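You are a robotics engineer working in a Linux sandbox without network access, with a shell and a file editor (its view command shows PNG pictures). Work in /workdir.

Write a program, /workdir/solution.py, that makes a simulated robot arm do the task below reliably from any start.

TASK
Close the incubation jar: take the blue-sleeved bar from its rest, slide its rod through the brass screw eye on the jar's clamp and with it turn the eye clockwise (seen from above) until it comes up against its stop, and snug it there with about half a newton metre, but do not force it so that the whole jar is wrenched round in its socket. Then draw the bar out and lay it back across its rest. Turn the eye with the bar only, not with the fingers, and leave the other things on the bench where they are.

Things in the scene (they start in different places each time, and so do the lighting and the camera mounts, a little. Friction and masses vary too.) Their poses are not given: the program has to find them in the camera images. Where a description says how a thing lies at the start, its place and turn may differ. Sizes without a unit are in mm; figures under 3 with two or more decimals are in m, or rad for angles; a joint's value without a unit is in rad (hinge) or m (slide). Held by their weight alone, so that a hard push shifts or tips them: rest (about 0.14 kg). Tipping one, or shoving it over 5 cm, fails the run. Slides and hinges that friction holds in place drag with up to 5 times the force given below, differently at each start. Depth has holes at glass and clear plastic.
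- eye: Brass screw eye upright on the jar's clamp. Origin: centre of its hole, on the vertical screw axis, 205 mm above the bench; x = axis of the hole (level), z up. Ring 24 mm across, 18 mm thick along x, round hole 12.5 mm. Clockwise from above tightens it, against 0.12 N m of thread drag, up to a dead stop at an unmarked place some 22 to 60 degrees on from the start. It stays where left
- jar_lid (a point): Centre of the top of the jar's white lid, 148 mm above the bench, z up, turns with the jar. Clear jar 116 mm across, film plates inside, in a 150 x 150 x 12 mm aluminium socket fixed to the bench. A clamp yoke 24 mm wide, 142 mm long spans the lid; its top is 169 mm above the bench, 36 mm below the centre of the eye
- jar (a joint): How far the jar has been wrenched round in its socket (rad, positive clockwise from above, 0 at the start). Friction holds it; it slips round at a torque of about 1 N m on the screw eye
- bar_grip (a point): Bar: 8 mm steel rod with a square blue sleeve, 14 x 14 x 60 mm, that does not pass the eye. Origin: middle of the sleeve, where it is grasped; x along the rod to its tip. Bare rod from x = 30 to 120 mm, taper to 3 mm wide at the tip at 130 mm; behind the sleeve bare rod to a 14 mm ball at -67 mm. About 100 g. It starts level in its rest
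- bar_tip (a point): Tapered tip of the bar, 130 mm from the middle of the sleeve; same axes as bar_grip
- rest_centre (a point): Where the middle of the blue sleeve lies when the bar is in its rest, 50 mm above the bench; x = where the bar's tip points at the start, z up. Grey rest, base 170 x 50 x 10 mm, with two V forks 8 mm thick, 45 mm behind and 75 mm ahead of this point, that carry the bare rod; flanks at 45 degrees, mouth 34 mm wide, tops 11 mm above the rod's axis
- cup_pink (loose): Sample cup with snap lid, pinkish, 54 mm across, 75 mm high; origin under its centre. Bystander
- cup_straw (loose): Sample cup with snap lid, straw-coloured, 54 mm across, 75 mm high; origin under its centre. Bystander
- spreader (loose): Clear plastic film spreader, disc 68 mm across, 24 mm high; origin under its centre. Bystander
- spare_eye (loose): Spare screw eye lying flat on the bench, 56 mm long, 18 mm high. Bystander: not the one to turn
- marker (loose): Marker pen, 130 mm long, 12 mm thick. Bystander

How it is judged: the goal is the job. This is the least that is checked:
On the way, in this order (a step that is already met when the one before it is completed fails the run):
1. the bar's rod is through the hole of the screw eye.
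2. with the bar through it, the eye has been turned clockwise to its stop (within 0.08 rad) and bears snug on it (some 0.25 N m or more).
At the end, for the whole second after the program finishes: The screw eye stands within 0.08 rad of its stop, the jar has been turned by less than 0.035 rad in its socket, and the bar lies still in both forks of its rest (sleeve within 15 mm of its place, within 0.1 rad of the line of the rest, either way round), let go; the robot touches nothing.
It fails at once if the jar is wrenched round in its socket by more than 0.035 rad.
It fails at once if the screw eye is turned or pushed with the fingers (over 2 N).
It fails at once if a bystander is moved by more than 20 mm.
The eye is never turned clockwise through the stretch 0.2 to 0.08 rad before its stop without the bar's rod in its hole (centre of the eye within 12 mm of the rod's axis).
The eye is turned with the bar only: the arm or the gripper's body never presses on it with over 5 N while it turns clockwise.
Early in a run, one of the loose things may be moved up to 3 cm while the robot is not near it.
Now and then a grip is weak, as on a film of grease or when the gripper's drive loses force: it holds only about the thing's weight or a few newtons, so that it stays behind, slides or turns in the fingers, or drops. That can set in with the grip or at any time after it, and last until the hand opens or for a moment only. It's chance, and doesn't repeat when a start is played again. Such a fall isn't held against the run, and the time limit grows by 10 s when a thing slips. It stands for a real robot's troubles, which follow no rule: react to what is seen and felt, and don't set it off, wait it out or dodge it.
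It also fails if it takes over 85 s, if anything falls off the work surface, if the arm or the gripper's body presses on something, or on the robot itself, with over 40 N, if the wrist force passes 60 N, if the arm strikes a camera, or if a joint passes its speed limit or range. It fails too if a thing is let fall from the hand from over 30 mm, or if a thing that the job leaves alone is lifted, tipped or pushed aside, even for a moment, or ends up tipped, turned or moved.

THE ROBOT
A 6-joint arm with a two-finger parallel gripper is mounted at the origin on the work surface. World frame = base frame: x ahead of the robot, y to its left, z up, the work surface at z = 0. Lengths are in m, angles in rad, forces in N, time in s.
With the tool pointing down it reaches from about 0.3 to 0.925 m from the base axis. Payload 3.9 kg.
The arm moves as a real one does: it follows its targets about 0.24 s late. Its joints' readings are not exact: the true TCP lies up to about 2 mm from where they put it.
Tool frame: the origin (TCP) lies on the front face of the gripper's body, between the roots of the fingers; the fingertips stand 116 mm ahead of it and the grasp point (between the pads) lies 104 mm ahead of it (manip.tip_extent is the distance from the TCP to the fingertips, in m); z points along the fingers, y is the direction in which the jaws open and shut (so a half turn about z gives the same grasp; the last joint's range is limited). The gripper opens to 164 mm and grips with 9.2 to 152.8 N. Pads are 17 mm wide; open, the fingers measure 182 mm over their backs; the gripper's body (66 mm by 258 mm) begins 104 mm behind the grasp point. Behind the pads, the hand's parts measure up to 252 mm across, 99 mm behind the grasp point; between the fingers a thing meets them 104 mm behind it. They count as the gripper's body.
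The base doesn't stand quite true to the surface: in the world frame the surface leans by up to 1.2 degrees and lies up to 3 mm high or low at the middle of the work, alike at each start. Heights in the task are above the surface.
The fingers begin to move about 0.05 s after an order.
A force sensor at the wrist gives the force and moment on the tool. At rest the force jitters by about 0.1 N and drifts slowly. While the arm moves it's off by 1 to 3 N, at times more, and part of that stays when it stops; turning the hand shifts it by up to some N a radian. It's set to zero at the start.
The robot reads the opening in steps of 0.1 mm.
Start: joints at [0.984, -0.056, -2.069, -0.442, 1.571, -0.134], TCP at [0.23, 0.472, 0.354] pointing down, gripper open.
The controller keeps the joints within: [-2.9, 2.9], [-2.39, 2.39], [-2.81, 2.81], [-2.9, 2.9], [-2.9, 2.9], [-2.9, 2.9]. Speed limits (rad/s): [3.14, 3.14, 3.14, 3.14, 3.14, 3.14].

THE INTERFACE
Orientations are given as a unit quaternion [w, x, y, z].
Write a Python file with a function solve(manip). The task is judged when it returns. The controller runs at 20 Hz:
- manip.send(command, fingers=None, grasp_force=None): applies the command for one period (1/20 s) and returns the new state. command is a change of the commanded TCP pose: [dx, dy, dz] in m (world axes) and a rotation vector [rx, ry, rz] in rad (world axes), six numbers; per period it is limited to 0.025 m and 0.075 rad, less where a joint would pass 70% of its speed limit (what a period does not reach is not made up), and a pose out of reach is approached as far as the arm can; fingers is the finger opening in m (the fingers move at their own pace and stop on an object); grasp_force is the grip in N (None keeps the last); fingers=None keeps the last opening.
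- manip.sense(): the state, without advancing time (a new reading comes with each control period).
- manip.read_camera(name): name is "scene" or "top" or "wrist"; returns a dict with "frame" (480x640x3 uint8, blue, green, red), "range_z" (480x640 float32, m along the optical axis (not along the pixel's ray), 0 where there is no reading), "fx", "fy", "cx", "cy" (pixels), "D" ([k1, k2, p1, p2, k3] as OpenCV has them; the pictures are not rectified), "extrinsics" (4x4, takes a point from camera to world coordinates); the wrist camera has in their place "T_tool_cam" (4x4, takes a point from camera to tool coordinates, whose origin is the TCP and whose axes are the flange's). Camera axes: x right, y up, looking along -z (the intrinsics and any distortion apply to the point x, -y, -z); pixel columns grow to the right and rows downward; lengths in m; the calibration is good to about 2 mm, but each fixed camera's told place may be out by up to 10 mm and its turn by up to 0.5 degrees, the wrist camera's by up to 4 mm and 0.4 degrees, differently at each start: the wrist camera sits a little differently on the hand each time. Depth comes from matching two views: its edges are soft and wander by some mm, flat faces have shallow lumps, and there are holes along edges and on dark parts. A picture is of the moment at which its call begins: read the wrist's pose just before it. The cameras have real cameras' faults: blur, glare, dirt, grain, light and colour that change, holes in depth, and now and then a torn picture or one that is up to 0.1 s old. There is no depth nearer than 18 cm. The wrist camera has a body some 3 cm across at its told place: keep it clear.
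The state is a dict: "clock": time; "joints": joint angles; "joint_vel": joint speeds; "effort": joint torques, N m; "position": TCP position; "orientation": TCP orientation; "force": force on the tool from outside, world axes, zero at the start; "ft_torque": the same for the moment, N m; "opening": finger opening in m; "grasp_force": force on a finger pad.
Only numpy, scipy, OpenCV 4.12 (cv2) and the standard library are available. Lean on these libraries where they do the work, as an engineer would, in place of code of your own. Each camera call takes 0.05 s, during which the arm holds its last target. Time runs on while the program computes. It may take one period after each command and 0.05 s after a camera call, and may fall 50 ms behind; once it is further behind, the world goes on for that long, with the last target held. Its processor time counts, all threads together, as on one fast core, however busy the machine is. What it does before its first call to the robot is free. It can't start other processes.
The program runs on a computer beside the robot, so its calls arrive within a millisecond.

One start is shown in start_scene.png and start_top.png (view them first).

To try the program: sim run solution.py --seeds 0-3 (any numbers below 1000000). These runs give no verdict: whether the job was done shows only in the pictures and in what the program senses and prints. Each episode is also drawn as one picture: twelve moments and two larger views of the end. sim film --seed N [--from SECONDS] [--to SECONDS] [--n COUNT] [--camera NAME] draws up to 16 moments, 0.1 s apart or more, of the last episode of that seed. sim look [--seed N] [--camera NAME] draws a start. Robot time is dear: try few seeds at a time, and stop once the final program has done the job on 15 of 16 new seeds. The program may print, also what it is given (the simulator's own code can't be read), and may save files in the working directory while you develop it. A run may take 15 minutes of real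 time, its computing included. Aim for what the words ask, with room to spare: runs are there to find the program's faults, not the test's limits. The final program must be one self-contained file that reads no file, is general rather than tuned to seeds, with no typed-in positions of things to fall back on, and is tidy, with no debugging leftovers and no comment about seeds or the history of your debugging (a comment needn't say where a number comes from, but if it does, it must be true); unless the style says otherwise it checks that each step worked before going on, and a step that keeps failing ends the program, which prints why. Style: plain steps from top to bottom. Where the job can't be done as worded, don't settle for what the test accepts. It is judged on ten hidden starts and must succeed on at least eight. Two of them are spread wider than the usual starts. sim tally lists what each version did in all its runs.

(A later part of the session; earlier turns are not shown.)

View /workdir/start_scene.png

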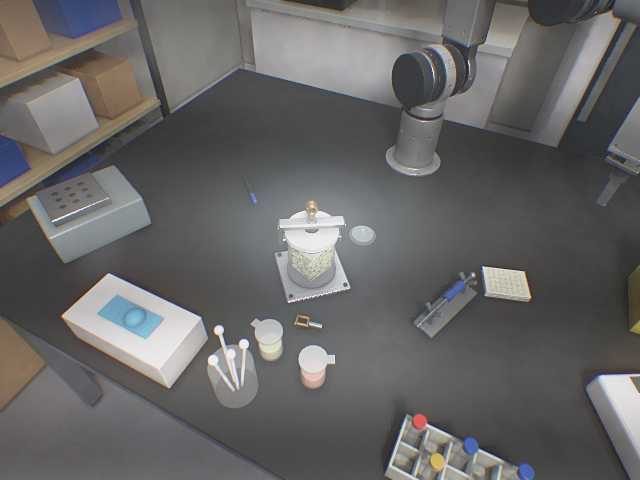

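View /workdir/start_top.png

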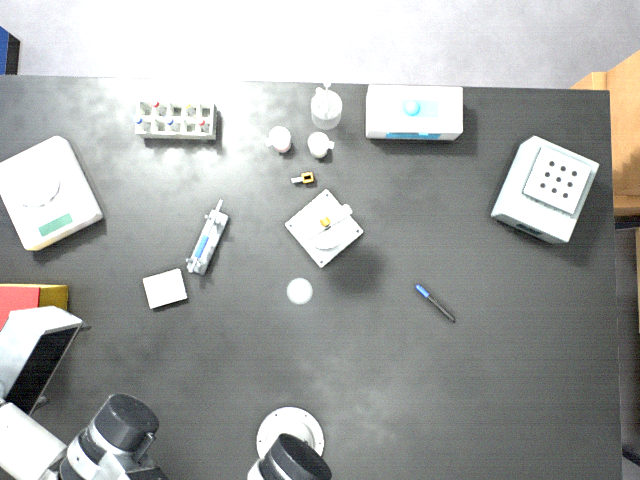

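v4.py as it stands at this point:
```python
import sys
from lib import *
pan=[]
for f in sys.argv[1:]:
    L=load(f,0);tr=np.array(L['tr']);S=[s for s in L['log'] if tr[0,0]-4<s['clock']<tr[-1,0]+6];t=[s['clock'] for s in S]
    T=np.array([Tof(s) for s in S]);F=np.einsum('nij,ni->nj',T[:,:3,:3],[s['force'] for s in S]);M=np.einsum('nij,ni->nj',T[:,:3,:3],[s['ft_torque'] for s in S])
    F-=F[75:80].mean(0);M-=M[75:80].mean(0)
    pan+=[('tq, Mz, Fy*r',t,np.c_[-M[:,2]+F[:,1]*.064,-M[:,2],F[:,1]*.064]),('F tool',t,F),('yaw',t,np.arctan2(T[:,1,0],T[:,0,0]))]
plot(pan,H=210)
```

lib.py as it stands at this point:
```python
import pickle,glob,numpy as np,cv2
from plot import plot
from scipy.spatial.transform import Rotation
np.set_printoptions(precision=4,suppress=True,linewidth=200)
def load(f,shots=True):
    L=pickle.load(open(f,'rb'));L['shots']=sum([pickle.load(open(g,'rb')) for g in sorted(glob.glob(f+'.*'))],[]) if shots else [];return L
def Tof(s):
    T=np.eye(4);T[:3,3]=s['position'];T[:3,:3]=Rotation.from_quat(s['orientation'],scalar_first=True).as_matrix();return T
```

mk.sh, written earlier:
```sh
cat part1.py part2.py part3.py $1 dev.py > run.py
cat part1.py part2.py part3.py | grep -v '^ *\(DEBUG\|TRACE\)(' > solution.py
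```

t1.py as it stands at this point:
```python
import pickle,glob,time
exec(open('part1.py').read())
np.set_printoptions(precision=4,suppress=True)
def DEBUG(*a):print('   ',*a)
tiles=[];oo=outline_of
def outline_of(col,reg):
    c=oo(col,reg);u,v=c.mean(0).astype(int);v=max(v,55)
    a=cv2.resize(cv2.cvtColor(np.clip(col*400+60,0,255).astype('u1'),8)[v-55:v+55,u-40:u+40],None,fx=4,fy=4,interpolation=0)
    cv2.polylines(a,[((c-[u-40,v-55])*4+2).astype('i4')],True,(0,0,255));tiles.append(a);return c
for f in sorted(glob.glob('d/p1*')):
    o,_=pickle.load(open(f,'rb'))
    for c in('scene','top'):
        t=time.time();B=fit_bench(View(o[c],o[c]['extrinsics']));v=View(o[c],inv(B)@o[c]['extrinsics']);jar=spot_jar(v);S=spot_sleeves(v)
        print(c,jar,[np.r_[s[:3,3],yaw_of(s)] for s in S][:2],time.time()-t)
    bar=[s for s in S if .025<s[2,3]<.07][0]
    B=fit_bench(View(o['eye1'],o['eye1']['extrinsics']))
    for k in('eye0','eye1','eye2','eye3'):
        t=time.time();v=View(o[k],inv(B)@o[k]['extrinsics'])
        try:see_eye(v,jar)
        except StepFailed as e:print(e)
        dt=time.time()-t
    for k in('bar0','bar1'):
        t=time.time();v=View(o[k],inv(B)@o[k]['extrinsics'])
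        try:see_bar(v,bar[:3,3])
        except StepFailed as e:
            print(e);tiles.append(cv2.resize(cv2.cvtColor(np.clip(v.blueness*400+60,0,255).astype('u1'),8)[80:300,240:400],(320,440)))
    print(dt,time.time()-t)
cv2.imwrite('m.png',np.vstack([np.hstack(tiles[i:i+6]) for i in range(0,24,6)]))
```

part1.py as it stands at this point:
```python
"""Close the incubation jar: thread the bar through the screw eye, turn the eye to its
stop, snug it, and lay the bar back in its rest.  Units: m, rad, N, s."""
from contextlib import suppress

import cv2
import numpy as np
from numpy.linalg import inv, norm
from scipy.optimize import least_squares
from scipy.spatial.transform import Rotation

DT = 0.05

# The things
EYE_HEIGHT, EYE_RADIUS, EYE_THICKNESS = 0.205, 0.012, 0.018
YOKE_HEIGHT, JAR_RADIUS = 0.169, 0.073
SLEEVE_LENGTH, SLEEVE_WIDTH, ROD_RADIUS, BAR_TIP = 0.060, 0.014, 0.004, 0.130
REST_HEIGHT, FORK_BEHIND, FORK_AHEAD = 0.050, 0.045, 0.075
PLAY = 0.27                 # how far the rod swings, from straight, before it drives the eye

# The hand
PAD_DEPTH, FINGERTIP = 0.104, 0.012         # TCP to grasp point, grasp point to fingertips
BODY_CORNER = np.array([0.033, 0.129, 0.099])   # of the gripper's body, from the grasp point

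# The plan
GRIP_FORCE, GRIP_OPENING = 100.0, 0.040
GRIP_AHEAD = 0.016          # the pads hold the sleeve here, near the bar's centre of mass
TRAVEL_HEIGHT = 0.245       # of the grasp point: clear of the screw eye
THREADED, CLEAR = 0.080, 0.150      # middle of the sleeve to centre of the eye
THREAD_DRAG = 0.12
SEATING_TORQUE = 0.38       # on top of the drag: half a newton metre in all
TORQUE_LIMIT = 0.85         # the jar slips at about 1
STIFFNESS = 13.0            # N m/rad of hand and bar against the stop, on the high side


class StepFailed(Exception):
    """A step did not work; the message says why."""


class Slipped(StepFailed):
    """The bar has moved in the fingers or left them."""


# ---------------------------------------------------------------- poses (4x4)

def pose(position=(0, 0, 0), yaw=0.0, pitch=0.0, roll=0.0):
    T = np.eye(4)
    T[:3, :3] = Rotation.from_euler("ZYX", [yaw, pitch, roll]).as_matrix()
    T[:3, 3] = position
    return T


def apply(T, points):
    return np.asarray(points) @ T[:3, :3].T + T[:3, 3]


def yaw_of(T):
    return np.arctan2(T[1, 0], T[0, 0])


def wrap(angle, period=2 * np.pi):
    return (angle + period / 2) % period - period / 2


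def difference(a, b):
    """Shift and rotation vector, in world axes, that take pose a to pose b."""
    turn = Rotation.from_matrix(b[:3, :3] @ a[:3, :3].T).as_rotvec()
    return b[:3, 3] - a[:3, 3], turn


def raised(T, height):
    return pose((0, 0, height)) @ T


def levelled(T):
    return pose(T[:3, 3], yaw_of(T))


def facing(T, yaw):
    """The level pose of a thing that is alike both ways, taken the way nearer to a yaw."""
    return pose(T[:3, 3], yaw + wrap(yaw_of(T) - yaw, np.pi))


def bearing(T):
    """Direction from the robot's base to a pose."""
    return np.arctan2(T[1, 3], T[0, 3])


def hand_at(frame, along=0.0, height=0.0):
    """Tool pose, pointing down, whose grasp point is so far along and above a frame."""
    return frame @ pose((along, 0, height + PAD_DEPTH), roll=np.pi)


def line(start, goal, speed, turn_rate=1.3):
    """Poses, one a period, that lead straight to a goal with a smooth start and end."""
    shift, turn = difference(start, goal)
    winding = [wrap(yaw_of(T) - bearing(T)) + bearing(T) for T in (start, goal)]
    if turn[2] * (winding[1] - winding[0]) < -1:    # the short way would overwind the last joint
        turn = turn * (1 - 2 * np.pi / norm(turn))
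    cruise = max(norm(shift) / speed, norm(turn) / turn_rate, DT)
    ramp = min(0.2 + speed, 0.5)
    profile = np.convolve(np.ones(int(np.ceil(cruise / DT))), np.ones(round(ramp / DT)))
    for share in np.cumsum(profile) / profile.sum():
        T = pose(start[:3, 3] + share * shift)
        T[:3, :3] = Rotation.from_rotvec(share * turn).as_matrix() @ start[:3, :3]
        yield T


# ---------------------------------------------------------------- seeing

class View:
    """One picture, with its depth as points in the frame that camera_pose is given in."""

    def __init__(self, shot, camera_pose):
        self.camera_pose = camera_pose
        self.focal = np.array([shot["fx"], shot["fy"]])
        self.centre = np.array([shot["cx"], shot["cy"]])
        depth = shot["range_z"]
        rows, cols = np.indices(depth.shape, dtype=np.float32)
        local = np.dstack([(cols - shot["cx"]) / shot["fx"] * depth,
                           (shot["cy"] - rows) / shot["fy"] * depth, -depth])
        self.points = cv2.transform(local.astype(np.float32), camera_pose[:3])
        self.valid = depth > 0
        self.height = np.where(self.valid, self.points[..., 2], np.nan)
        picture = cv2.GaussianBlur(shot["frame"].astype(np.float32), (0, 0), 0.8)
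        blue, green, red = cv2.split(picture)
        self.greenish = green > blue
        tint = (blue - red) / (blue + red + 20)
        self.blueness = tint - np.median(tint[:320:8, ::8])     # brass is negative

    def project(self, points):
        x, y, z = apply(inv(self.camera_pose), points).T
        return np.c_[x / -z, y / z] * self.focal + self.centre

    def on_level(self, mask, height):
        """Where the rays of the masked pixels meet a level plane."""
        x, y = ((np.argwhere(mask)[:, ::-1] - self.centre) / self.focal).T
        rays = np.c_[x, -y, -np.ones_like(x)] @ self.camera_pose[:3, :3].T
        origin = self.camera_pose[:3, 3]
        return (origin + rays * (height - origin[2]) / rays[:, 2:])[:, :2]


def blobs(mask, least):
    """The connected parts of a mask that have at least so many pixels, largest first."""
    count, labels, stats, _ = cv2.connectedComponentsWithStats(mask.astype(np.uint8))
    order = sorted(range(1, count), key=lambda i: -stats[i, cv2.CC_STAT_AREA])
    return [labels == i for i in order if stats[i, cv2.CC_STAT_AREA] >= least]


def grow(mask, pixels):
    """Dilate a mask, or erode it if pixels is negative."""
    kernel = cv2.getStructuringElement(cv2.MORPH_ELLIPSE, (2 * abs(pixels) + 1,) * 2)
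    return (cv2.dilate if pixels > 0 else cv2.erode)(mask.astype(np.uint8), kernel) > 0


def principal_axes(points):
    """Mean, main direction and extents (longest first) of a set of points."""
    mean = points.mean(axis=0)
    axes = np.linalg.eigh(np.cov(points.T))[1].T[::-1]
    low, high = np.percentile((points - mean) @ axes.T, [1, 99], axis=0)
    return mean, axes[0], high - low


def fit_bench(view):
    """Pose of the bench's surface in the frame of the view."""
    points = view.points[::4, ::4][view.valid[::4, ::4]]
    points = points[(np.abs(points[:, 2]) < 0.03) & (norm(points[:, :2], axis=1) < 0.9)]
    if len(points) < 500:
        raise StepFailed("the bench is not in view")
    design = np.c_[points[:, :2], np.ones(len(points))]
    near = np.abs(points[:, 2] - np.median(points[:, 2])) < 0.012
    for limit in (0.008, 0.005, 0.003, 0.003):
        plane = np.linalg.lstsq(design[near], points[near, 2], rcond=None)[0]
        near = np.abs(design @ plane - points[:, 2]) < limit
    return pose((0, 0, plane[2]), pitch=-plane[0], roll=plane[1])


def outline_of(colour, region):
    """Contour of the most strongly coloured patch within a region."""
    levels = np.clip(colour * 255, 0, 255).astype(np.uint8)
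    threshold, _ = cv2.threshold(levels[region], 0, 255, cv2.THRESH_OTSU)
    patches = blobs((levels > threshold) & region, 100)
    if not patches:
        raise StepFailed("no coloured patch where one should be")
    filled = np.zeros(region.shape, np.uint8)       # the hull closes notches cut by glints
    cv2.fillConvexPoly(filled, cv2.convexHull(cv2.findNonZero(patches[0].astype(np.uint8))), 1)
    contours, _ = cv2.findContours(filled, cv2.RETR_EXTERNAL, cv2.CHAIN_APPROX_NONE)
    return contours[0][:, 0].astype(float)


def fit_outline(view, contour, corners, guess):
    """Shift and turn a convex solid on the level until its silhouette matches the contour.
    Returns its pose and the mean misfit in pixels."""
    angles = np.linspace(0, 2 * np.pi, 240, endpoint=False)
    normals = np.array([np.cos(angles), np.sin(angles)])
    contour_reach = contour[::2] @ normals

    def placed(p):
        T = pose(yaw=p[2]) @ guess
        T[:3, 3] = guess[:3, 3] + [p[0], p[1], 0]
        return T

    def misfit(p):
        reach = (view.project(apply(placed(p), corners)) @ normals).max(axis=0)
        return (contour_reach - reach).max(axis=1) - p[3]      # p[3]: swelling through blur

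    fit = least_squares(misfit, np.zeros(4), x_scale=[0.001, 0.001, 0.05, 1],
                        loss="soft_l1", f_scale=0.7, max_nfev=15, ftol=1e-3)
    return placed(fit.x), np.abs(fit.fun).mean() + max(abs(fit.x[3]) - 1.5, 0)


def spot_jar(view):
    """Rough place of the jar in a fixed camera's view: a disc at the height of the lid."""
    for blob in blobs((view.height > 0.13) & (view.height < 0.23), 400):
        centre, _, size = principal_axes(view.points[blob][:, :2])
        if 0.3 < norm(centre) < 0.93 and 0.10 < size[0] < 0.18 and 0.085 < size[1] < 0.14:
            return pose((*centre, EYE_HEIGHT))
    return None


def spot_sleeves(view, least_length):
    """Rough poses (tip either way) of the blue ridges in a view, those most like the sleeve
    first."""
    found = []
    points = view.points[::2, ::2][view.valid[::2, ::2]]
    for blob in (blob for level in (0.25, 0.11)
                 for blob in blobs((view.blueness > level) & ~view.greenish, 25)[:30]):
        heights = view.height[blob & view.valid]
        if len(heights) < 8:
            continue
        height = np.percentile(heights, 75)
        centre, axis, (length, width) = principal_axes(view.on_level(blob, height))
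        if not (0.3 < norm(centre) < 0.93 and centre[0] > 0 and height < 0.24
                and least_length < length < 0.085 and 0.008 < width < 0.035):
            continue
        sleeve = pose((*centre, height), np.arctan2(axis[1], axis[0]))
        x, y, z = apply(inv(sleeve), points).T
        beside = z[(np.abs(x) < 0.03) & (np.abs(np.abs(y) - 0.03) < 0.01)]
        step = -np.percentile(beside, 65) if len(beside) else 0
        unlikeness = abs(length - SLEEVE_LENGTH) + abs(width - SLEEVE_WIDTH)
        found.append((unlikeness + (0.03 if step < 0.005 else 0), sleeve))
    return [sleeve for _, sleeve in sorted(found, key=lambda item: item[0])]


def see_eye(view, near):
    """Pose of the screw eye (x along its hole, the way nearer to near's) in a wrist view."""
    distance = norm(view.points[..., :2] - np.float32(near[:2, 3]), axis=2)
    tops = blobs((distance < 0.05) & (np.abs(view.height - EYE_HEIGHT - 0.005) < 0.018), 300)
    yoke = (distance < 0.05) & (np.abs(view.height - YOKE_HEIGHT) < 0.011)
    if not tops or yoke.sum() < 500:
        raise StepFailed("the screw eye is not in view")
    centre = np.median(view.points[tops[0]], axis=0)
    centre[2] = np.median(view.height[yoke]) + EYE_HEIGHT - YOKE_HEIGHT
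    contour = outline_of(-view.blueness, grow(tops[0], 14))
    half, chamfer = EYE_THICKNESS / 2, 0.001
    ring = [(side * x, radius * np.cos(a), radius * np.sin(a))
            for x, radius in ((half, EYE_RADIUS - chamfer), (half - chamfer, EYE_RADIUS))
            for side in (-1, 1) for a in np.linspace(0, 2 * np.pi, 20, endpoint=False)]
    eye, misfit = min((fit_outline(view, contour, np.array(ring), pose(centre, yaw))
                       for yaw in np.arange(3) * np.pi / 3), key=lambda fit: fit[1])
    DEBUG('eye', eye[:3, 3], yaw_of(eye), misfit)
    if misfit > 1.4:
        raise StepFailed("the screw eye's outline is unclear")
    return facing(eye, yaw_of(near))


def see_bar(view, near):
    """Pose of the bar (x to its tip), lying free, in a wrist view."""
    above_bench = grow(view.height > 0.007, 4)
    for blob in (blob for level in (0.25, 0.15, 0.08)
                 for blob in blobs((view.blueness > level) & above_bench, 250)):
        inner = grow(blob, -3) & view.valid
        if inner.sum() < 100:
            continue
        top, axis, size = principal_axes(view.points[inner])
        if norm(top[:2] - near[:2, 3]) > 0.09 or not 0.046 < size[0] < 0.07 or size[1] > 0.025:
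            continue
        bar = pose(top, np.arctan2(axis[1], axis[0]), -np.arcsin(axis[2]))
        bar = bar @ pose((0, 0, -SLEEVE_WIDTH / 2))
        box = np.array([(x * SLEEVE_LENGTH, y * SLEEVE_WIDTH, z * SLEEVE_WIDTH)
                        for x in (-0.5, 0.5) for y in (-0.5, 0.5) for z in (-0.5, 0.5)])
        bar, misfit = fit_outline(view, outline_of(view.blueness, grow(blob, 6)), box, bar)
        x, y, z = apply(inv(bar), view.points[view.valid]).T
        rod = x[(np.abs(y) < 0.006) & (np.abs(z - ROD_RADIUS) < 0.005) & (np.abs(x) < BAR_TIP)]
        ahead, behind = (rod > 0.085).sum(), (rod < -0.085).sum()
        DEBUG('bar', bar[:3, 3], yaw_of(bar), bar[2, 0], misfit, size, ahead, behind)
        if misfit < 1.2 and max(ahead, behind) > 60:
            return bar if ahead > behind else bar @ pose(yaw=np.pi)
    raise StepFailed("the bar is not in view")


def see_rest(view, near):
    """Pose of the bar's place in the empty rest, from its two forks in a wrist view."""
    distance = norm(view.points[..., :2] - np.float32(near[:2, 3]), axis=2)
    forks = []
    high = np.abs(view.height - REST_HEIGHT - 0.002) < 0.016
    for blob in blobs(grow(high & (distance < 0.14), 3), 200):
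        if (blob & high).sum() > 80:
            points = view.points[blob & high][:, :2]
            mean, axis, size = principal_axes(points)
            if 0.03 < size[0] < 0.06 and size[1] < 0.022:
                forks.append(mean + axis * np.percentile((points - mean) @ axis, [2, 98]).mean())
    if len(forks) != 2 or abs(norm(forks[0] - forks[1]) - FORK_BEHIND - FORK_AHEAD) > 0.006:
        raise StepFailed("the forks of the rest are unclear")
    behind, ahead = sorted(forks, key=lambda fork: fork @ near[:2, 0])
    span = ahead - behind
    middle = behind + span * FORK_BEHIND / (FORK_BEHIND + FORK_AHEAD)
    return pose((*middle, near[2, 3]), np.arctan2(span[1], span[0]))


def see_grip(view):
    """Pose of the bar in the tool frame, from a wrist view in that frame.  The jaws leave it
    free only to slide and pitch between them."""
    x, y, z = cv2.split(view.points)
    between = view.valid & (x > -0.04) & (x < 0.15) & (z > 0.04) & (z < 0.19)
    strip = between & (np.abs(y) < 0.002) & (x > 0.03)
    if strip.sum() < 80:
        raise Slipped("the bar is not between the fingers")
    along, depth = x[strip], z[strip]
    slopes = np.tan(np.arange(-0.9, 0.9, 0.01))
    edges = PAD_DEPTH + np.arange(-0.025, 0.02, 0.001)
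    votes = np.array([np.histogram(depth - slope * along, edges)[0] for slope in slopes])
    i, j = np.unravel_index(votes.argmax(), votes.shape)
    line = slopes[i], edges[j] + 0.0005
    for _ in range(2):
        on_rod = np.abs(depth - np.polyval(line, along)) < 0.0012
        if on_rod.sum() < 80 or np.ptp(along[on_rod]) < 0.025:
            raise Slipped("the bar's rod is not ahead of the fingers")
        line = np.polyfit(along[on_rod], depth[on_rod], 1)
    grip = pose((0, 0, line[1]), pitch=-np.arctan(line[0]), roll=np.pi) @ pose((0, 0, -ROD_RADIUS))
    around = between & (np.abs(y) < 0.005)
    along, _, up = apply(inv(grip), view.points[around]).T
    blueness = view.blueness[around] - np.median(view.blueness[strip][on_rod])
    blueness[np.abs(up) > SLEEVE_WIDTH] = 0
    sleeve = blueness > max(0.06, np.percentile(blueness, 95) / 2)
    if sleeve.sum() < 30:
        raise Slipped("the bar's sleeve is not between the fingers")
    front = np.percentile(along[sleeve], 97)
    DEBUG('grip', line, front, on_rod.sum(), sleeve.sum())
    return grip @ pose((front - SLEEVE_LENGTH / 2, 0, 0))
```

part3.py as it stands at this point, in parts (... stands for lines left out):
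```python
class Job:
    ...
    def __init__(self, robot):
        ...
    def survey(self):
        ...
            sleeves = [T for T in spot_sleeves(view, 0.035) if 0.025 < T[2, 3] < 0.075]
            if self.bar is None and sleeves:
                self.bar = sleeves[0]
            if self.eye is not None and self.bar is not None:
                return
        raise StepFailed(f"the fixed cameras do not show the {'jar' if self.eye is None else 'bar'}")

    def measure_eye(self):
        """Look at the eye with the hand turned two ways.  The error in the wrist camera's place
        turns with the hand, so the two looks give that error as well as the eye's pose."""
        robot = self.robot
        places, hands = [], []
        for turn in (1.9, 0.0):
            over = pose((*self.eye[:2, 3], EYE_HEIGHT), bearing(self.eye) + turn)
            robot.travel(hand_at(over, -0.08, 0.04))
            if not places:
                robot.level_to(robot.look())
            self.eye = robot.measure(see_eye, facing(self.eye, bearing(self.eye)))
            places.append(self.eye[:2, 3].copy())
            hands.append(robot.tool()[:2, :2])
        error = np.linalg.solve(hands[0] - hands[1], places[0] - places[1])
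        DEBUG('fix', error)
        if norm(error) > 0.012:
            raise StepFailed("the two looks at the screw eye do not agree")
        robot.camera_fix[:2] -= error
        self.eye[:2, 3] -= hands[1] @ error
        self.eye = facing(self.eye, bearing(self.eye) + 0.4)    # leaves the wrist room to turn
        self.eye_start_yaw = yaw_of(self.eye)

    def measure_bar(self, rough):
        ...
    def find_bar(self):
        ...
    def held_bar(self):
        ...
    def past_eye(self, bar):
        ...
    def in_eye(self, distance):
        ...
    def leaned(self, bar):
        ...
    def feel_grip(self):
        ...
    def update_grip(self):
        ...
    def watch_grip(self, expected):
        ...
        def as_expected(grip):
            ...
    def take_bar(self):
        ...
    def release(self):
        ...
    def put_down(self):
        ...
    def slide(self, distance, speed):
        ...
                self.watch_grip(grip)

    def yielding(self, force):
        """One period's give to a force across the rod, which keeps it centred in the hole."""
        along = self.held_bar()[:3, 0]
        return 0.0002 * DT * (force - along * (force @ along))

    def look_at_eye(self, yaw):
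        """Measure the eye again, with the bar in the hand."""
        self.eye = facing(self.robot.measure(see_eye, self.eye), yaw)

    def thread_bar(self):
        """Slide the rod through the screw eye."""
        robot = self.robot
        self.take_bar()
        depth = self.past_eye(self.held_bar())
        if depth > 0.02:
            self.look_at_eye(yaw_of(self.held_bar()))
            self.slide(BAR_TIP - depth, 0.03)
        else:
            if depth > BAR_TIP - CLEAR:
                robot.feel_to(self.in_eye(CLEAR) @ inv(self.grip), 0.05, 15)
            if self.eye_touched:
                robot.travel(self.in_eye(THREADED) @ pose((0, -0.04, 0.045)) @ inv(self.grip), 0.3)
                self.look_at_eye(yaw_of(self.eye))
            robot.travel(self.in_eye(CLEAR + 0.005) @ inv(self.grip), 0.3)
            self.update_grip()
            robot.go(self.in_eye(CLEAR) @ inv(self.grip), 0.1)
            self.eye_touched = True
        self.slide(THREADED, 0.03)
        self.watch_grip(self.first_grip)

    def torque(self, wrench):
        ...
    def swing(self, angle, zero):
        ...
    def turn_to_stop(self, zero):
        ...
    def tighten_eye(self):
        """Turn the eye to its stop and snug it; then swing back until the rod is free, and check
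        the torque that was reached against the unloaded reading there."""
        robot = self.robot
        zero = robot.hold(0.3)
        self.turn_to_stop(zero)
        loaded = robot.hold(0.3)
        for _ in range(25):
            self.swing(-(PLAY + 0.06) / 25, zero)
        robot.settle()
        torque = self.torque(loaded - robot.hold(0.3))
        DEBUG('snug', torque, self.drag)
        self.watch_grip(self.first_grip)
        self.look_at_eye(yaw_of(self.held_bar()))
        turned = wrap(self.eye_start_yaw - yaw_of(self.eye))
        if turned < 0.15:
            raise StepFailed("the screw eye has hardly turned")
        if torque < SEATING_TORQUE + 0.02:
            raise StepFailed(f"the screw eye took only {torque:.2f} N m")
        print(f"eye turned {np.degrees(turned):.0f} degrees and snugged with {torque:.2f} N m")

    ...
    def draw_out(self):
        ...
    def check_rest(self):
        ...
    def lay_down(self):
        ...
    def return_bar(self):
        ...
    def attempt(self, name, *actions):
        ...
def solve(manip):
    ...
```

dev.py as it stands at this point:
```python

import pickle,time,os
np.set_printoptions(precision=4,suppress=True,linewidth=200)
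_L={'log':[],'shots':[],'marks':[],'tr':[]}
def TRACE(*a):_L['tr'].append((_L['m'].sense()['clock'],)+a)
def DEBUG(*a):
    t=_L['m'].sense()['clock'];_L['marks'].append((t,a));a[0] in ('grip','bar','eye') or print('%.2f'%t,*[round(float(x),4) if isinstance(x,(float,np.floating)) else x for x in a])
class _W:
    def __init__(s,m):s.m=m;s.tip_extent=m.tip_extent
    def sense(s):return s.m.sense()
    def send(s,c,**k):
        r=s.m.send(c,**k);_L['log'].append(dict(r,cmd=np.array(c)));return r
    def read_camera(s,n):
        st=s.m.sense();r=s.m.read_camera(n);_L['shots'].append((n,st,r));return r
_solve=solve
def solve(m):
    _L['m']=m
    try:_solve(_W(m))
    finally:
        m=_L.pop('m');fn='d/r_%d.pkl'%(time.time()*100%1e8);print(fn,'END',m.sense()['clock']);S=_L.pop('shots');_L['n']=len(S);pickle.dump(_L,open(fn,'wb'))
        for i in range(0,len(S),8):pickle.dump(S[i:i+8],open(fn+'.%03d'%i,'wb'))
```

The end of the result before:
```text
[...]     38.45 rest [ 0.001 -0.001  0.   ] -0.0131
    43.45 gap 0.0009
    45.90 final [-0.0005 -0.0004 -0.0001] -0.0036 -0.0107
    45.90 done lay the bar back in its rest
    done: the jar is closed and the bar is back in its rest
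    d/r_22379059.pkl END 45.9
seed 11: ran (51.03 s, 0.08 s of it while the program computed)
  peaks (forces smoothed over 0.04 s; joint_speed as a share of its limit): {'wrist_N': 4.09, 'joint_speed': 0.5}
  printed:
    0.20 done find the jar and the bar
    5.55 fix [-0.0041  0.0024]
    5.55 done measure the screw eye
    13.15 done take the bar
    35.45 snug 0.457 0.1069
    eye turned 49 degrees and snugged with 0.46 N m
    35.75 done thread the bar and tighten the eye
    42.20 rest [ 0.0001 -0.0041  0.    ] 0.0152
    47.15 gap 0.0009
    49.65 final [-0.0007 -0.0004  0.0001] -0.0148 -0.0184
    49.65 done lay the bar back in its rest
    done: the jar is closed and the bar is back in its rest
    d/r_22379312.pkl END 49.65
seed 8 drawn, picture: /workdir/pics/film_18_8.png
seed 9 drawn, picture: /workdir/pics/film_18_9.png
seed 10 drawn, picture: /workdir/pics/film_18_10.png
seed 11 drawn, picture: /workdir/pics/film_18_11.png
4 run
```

```bash
cd /workdir; python3 v4.py d/r_22379278.pkl d/r_22379312.pkl; cat > t3.py <<'E'
from lib import *
exec(open('part1.py').read())
L=load('d/r_22376800.pkl');print([m for m in L['marks'] if m[1][0]=='eye'][:5])
n,st,r=[s for s in L['shots'] if s[0]=='wrist'][2]
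v=View(r,Tof(st)@r['T_tool_cam'])
im=cv2.applyColorMap(np.clip(np.nan_to_num(v.height)/.25*255,0,255).astype('u1'),cv2.COLORMAP_TURBO)
a=np.hstack([r['frame'],cv2.cvtColor(np.clip(-v.blueness*400+100,0,255).astype('u1'),8),im])[:340]
b=np.hstack([cv2.resize(a[60:220,i*640+240:i*640+400],None,fx=4,fy=4) for i in range(3)])
cv2.imwrite('m2.png',np.vstack([a,b]))
E
python3 t3.py
```

View /workdir/m.png

View /workdir/m2.png

```text
[(3.25, ('eye', array([ 0.4495, -0.0325,  0.2054]), np.float64(2.016512897627969), np.float64(3.427719915668639))), (3.35, ('eye', array([ 0.4489, -0.0324,  0.2053]), np.float64(1.908384027142135), np.float64(3.1253938148906517))), (3.45, ('eye', array([ 0.4501, -0.0329,  0.2054]), np.float64(0.09592948687731494), np.float64(3.606923685769195))), (3.55, ('eye', array([ 0.4495, -0.0323,  0.2054]), np.float64(2.021163589850976), np.float64(3.7495646858101446))), (3.65, ('eye', array([ 0.4499, -0.0322,  0.2054]), np.float64(2.048384642414123), np.float64(3.802117924963179)))]
```

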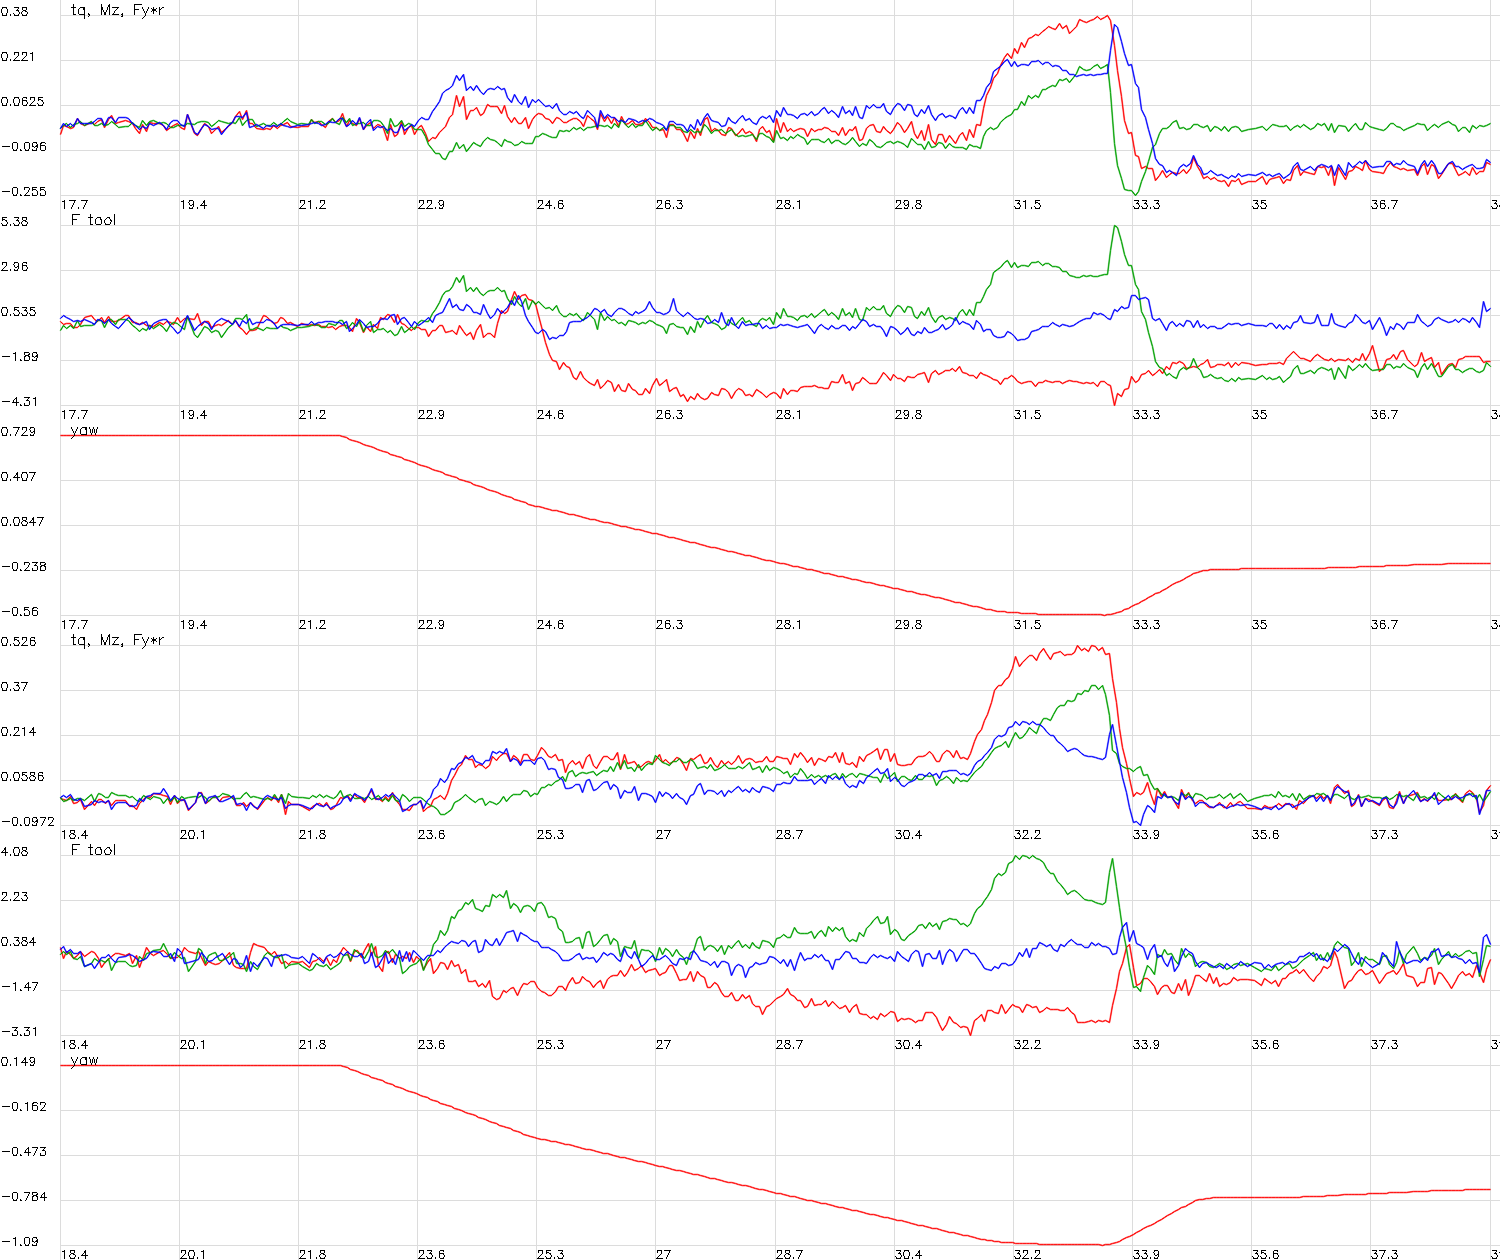

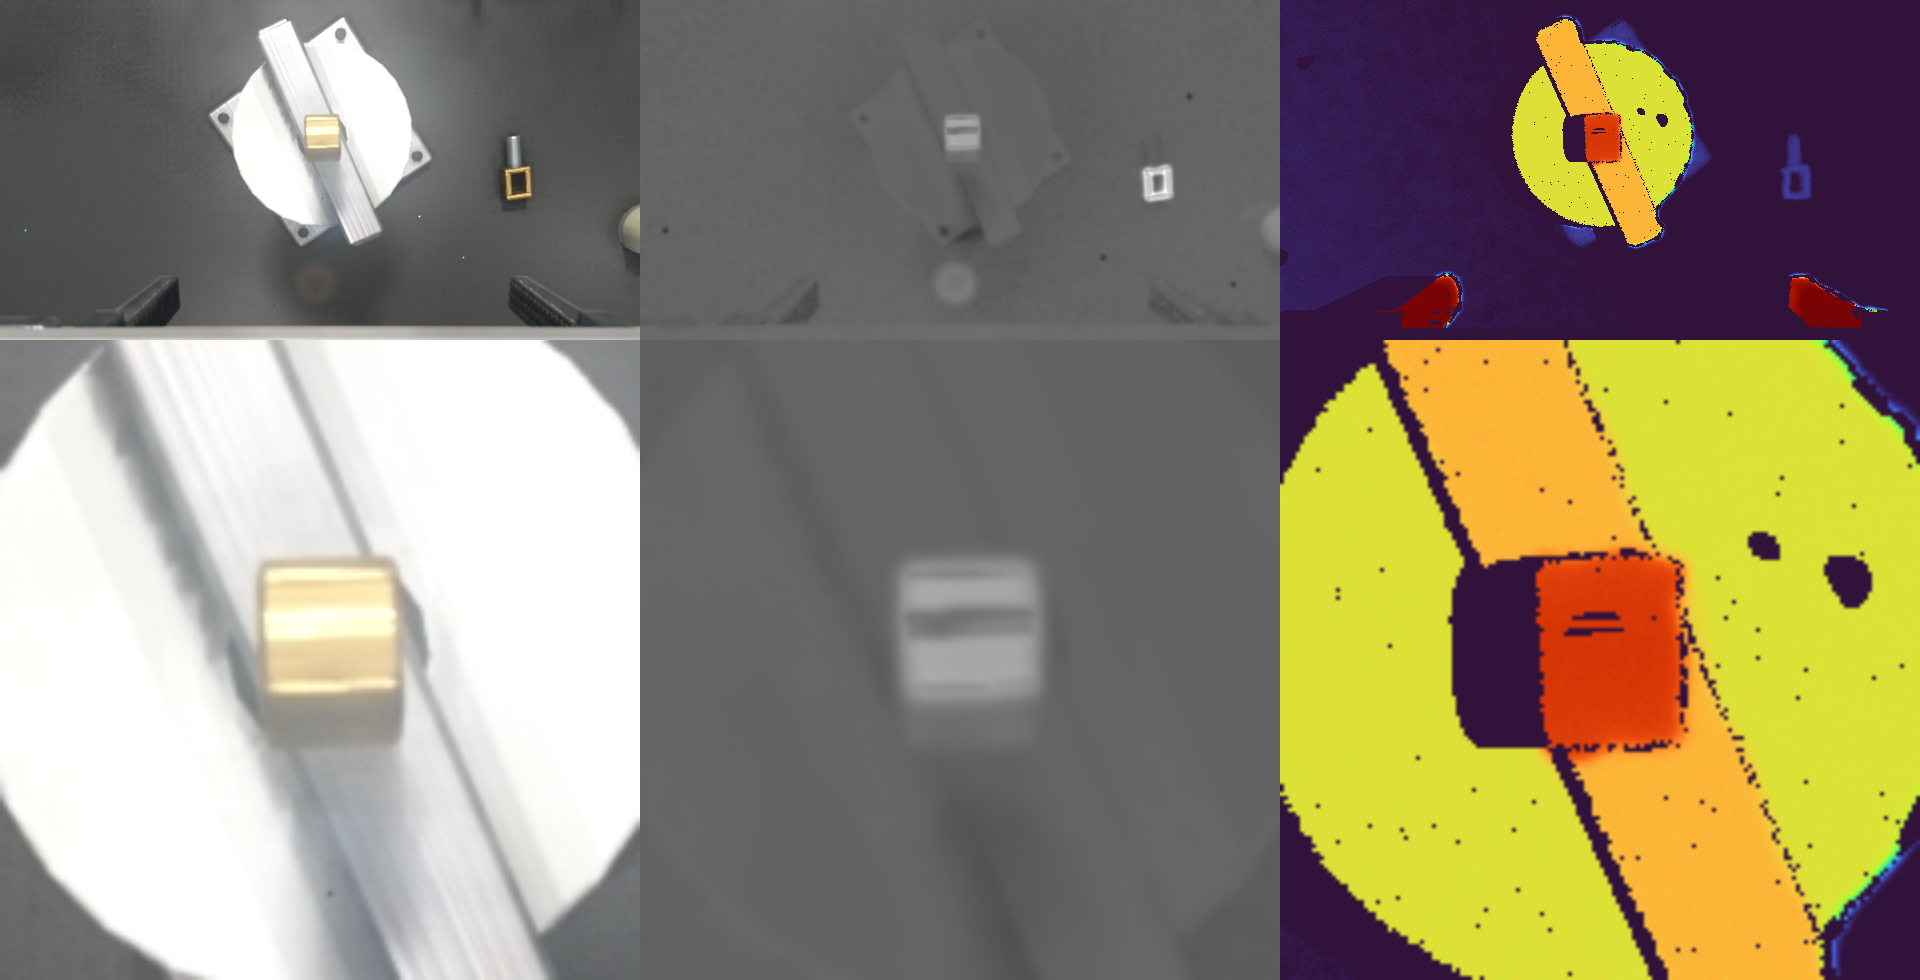

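```bash
cd /workdir; python3 - <<'E'
s=open('part1.py').read()
a=s.index("def outline_of");b=s.index("def fit_outline")
s=s[:a]+'''def outline(mask):
    """Contour of a mask's convex hull, which closes the notches that glints cut."""
    filled = np.zeros(mask.shape, np.uint8)
    cv2.fillConvexPoly(filled, cv2.convexHull(cv2.findNonZero(mask.astype(np.uint8))), 1)
    contours, _ = cv2.findContours(filled, cv2.RETR_EXTERNAL, cv2.CHAIN_APPROX_NONE)
    return contours[0][:, 0].astype(float)


def colour_outlines(colour, core):
    """Outlines of the coloured patch about a core, taking in ever paler parts of it."""
    region = grow(core, 12)
    inside, outside = np.median(colour[core]), np.median(colour[region & ~grow(core, 6)])
    for share in (0.5, 0.3, 0.15):
        for patch in blobs((colour > outside + share * (inside - outside)) & region, 100)[:1]:
            yield outline(patch)


'''+s[b:]
s=s.replace('''def spot_jar(view):''','''def best_fit(view, contours, corners, guesses):
    """The best pose over several contours and starting guesses, and its misfit."""
    best = None, np.inf
    for contour in contours:
        fits = [fit_outline(view, contour, corners, guess) for guess in guesses]
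        best = min([best] + fits, key=lambda fit: fit[1])
        if best[1] < 0.8:
            break
    return best


def spot_jar(view):''')
s=s.replace("    contour = outline_of(-view.blueness, grow(tops[0], 14))\n","")
a=s.index("    eye, misfit = min(");b=s.index("    DEBUG('eye'")
s=s[:a]+'''    contours = chain(colour_outlines(-view.blueness, tops[0]), [outline(tops[0])])
    eye, misfit = best_fit(view, contours, np.array(ring),
                           [pose(centre, yaw) for yaw in np.arange(3) * np.pi / 3])
'''+s[b:]
s=s.replace("fit_outline(view, outline_of(view.blueness, grow(blob, 6)), box, bar)\n","best_fit(view, colour_outlines(view.blueness, blob), box, [bar])\n        if misfit > 1.2:\n            continue\n")
s=s.replace("if misfit < 1.2 and max(","if max(")
s=s.replace("import suppress\n","import suppress\nfrom itertools import chain\n")
open('part1.py','w').write(s)
s=open('part3.py').read()
a=s.index("            over = pose((*self.eye[:2, 3], EYE_HEIGHT)");b=s.index("            places.append")
s=s[:a]+'''            over = pose((*self.eye[:2, 3], EYE_HEIGHT), bearing(self.eye) + turn)
            robot.travel(hand_at(over, -0.08, 0.04))
            if not places:
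                robot.level_to(robot.look())
            try:
                self.look_at_eye(bearing(self.eye))
            except StepFailed:      # the light falls differently from another side
                robot.go(hand_at(over @ pose(yaw=-0.4), -0.04, 0.04))
                self.look_at_eye(bearing(self.eye))
'''+s[b:]
old=s[s.index("    def look_at_eye"):s.index("    def thread_bar")]
s=s.replace(old,"")
s=s.replace("    def measure_eye(self):",'''    def look_at_eye(self, yaw):
        """Measure the eye from where the hand is, taking its hole the way nearer to a yaw."""
        self.eye = self.robot.measure(see_eye, pose(self.eye[:3, 3], yaw))

    def measure_eye(self):''')
open('part3.py','w').write(s)
s=open('dev.py').read()
s=s.replace('''    def send(s,c,**k):
''','''    def send(s,c,**k):
        for F in globals().get('FAULTS',[]):
            t0=[t for t,a in _L['marks'] if F['mark'] in ' '.join(x for x in a if isinstance(x,str))]
            t=s.m.sense()['clock']
            if t0 and t>=t0[0]+F['delay'] and not F.get('over'):
                if 't' not in F:F['t']=t;print('%.2f INJECT'%t,F)
                if k.get('fingers'):F['over']=1
                elif t<F['t']+F['dur']:k=dict(k,**F['hand'])
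                else:k=dict(k,fingers=0.,grasp_force=100);F['over']=1
''')
open('dev.py','w').write(s)
E
cat > t5.py <<'E'
from lib import *
import time
exec(open('part1.py').read())
def DEBUG(*a):print('  ',a[1],round(wrap(a[2],np.pi),3),round(a[3],2),end='')
for f in sorted(glob.glob('d/r_*.pkl')):
    L=load(f)
    if 'n' not in L:continue
    print(f,'min grasp',min([s['grasp_force'] for s in L['log'] if 14.5<s['clock']<30 and s['opening']<.02]+[999]))
    W=[s for s in L['shots'] if s[0]=='wrist'];B=None
    for t,a in [m for m in L['marks'] if m[1][0]=='eye'][:6:2]:
        n,st,r=[w for w in W if w[1]['clock']<t-.02][-1]
        T=Tof(st)@r['T_tool_cam']
        if B is None:B=fit_bench(View(r,T))
        t0=time.time();see_eye(View(r,inv(B)@T),pose(a[1]));print(' | was',a[1],round(wrap(a[2],np.pi),3),round(a[3],2),round(time.time()-t0,2))
E
python3 t5.py; sh mk.sh; sim run run.py --seeds 9
```

```text
d/r_22366293.pkl min grasp 0.0
   [0.533  0.1481 0.2051] -0.173 0.71 | was [0.5329 0.1481 0.2051] -0.173 0.71 0.04
   [0.5324 0.1478 0.2058] -0.159 0.64 | was [0.5323 0.1478 0.2058] -0.159 0.64 0.04
   [0.5321 0.1491 0.2065] 1.49 52.06seed 9: ran (38.68 s, 3.32 s of it while the program computed)
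  peaks (forces smoothed over 0.04 s; joint_speed as a share of its limit): {'wrist_N': 4.89, 'joint_speed': 0.43}
  printed:
    0.20 done find the jar and the bar
    6.17 fix [-0.0002  0.0025]
    6.17 done measure the screw eye
    13.22 done take the bar
    31.57 snug 0.5038 0.1688
    thread the bar and tighten the eye: the screw eye's outline is unclear
    32.80 failed
    thread the bar and tighten the eye: the screw eye's outline is unclear
    33.91 failed
    thread the bar and tighten the eye: the screw eye's outline is unclear
    35.04 failed
    thread the bar and tighten the eye: the screw eye's outline is unclear
    36.19 failed
    thread the bar and tighten the eye: the screw eye's outline is unclear
    37.33 failed
    giving up: could not thread the bar and tighten the eye
    d/r_22388174.pkl END 37.325
seed 9 drawn, picture: /workdir/pics/film_19_9.png
1 run
Traceback (most recent call last):
  File "/workdir/t5.py", line 14, in <module>
    t0=time.time();see_eye(View(r,inv(B)@T),pose(a[1]));print(' | was',a[1],round(wrap(a[2],np.pi),3),round(a[3],2),round(time.time()-t0,2))
                   ~~~~~~~^^^^^^^^^^^^^^^^^^^^^^^^^^^^^
  File "<string>", line 278, in see_eye
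StepFailed: the screw eye's outline is unclear
```

```bash
cd /workdir; python3 - <<'E'
s=open('part1.py').read()
a=s.index("    tops = blobs((distance");b=s.index("    yoke = (dist")
s=s[:a]+'''    high = (distance < 0.05) & (np.abs(view.height - EYE_HEIGHT - 0.005) < 0.018)
    tops = blobs(high & grow(grow(grow(high, 4), -16), 17), 300)    # without a rod through it
'''+s[b:]
open('part1.py','w').write(s)
s=open('part3.py').read()
s=s.replace("self.look_at_eye(yaw_of(self.held_bar()))","self.follow_eye()")
s=s.replace("    def thread_bar(self):",'''    def follow_eye(self):
        """Update the eye's turn while the rod lies loose in it: roughly the rod's, and more
        exactly from a picture if that is clear."""
        self.eye = pose(self.eye[:3, 3], yaw_of(self.held_bar()))
        with suppress(StepFailed):
            self.look_at_eye(yaw_of(self.eye))

    def thread_bar(self):''')
open('part3.py','w').write(s)
E
python3 t5.py
```

```text
d/r_22366293.pkl min grasp 0.0
   [0.533  0.1481 0.2051] -0.173 0.71 | was [0.5329 0.1481 0.2051] -0.173 0.71 0.05
   [0.5324 0.1478 0.2058] -0.159 0.64 | was [0.5323 0.1478 0.2058] -0.159 0.64 0.05
   [0.5324 0.1488 0.2065] -0.697 0.48 | was [0.5328 0.1489 0.2065] -0.68 0.5 0.05
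d/r_22366355.pkl min grasp 99.98819947242737
   [0.6527 0.2585 0.2052] -0.053 0.6 | was [0.6527 0.2581 0.2052] -0.077 1.57 0.05
   [0.6527 0.2586 0.2052] -0.055 0.58 | was [0.6527 0.2584 0.2052] -0.052 1.12 0.04
   [0.6498 0.2569 0.2061] -0.065 0.51 | was [0.6498 0.2569 0.2061] -0.059 0.63 0.04
d/r_22376800.pkl min grasp 999
   [ 0.4506 -0.034   0.2054] 0.324 0.57 | was [ 0.4495 -0.0325  0.2054] -1.125 3.43 0.08
   [ 0.4507 -0.0339  0.2054] 0.298 0.54 | was [ 0.4501 -0.0329  0.2054] 0.096 3.61 0.1
   [ 0.4508 -0.0342  0.2054] 0.305 0.49 | was [ 0.4499 -0.0322  0.2054] -1.093 3.8 0.1
d/r_22379059.pkl min grasp 99.8354959487915
   [0.6242 0.0996 0.2046] -0.084 0.61 | was [0.6242 0.0997 0.2046] -0.084 0.69 0.04
   [0.6213 0.1053 0.2054] -0.095 0.55 | was [0.6212 0.1054 0.2053] -0.096 0.61 0.04
   [0.6239 0.1082 0.2059] -0.654 0.6 | was [0.6248 0.1045 0.206 ] -0.654 0.69 0.05
d/r_22379278.pkl min grasp 99.9414610862732
   [0.5206 0.183  0.2053] 0.716 0.47 | was [0.5207 0.183  0.2053] 0.711 0.47 0.05
   [0.5171 0.184  0.2061] 0.737 0.48 | was [0.5172 0.184  0.2061] 0.73 0.45 0.05
   [0.5171 0.1859 0.2067] -0.196 0.53 | was [0.5193 0.1854 0.2067] -0.193 0.37 0.04
d/r_22379312.pkl min grasp 99.95822310447693
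   [0.5484 0.2546 0.2047] 0.143 0.4 | was [0.5486 0.2546 0.2047] 0.151 0.42 0.04
   [0.5411 0.252  0.2055] 0.166 0.46 | was [0.5412 0.2519 0.2055] 0.159 0.54 0.04
   [0.5394 0.2577 0.2061] -0.725 0.47 | was [0.5442 0.2566 0.2061] -0.724 0.52 0.05
d/r_22388174.pkl min grasp 99.99352097511292
   [ 0.4506 -0.034   0.2054] 0.324 0.57 | was [ 0.4506 -0.034   0.2054] 0.324 0.57 0.07
   [ 0.4478 -0.037   0.2061] 0.275 0.53 | was [ 0.4478 -0.037   0.2061] 0.275 0.53 0.04
   [ 0.4474 -0.0364  0.2062] -0.204 0.37 | was [ 0.4415 -0.0341  0.2062] -1.343 35.65 0.04
```

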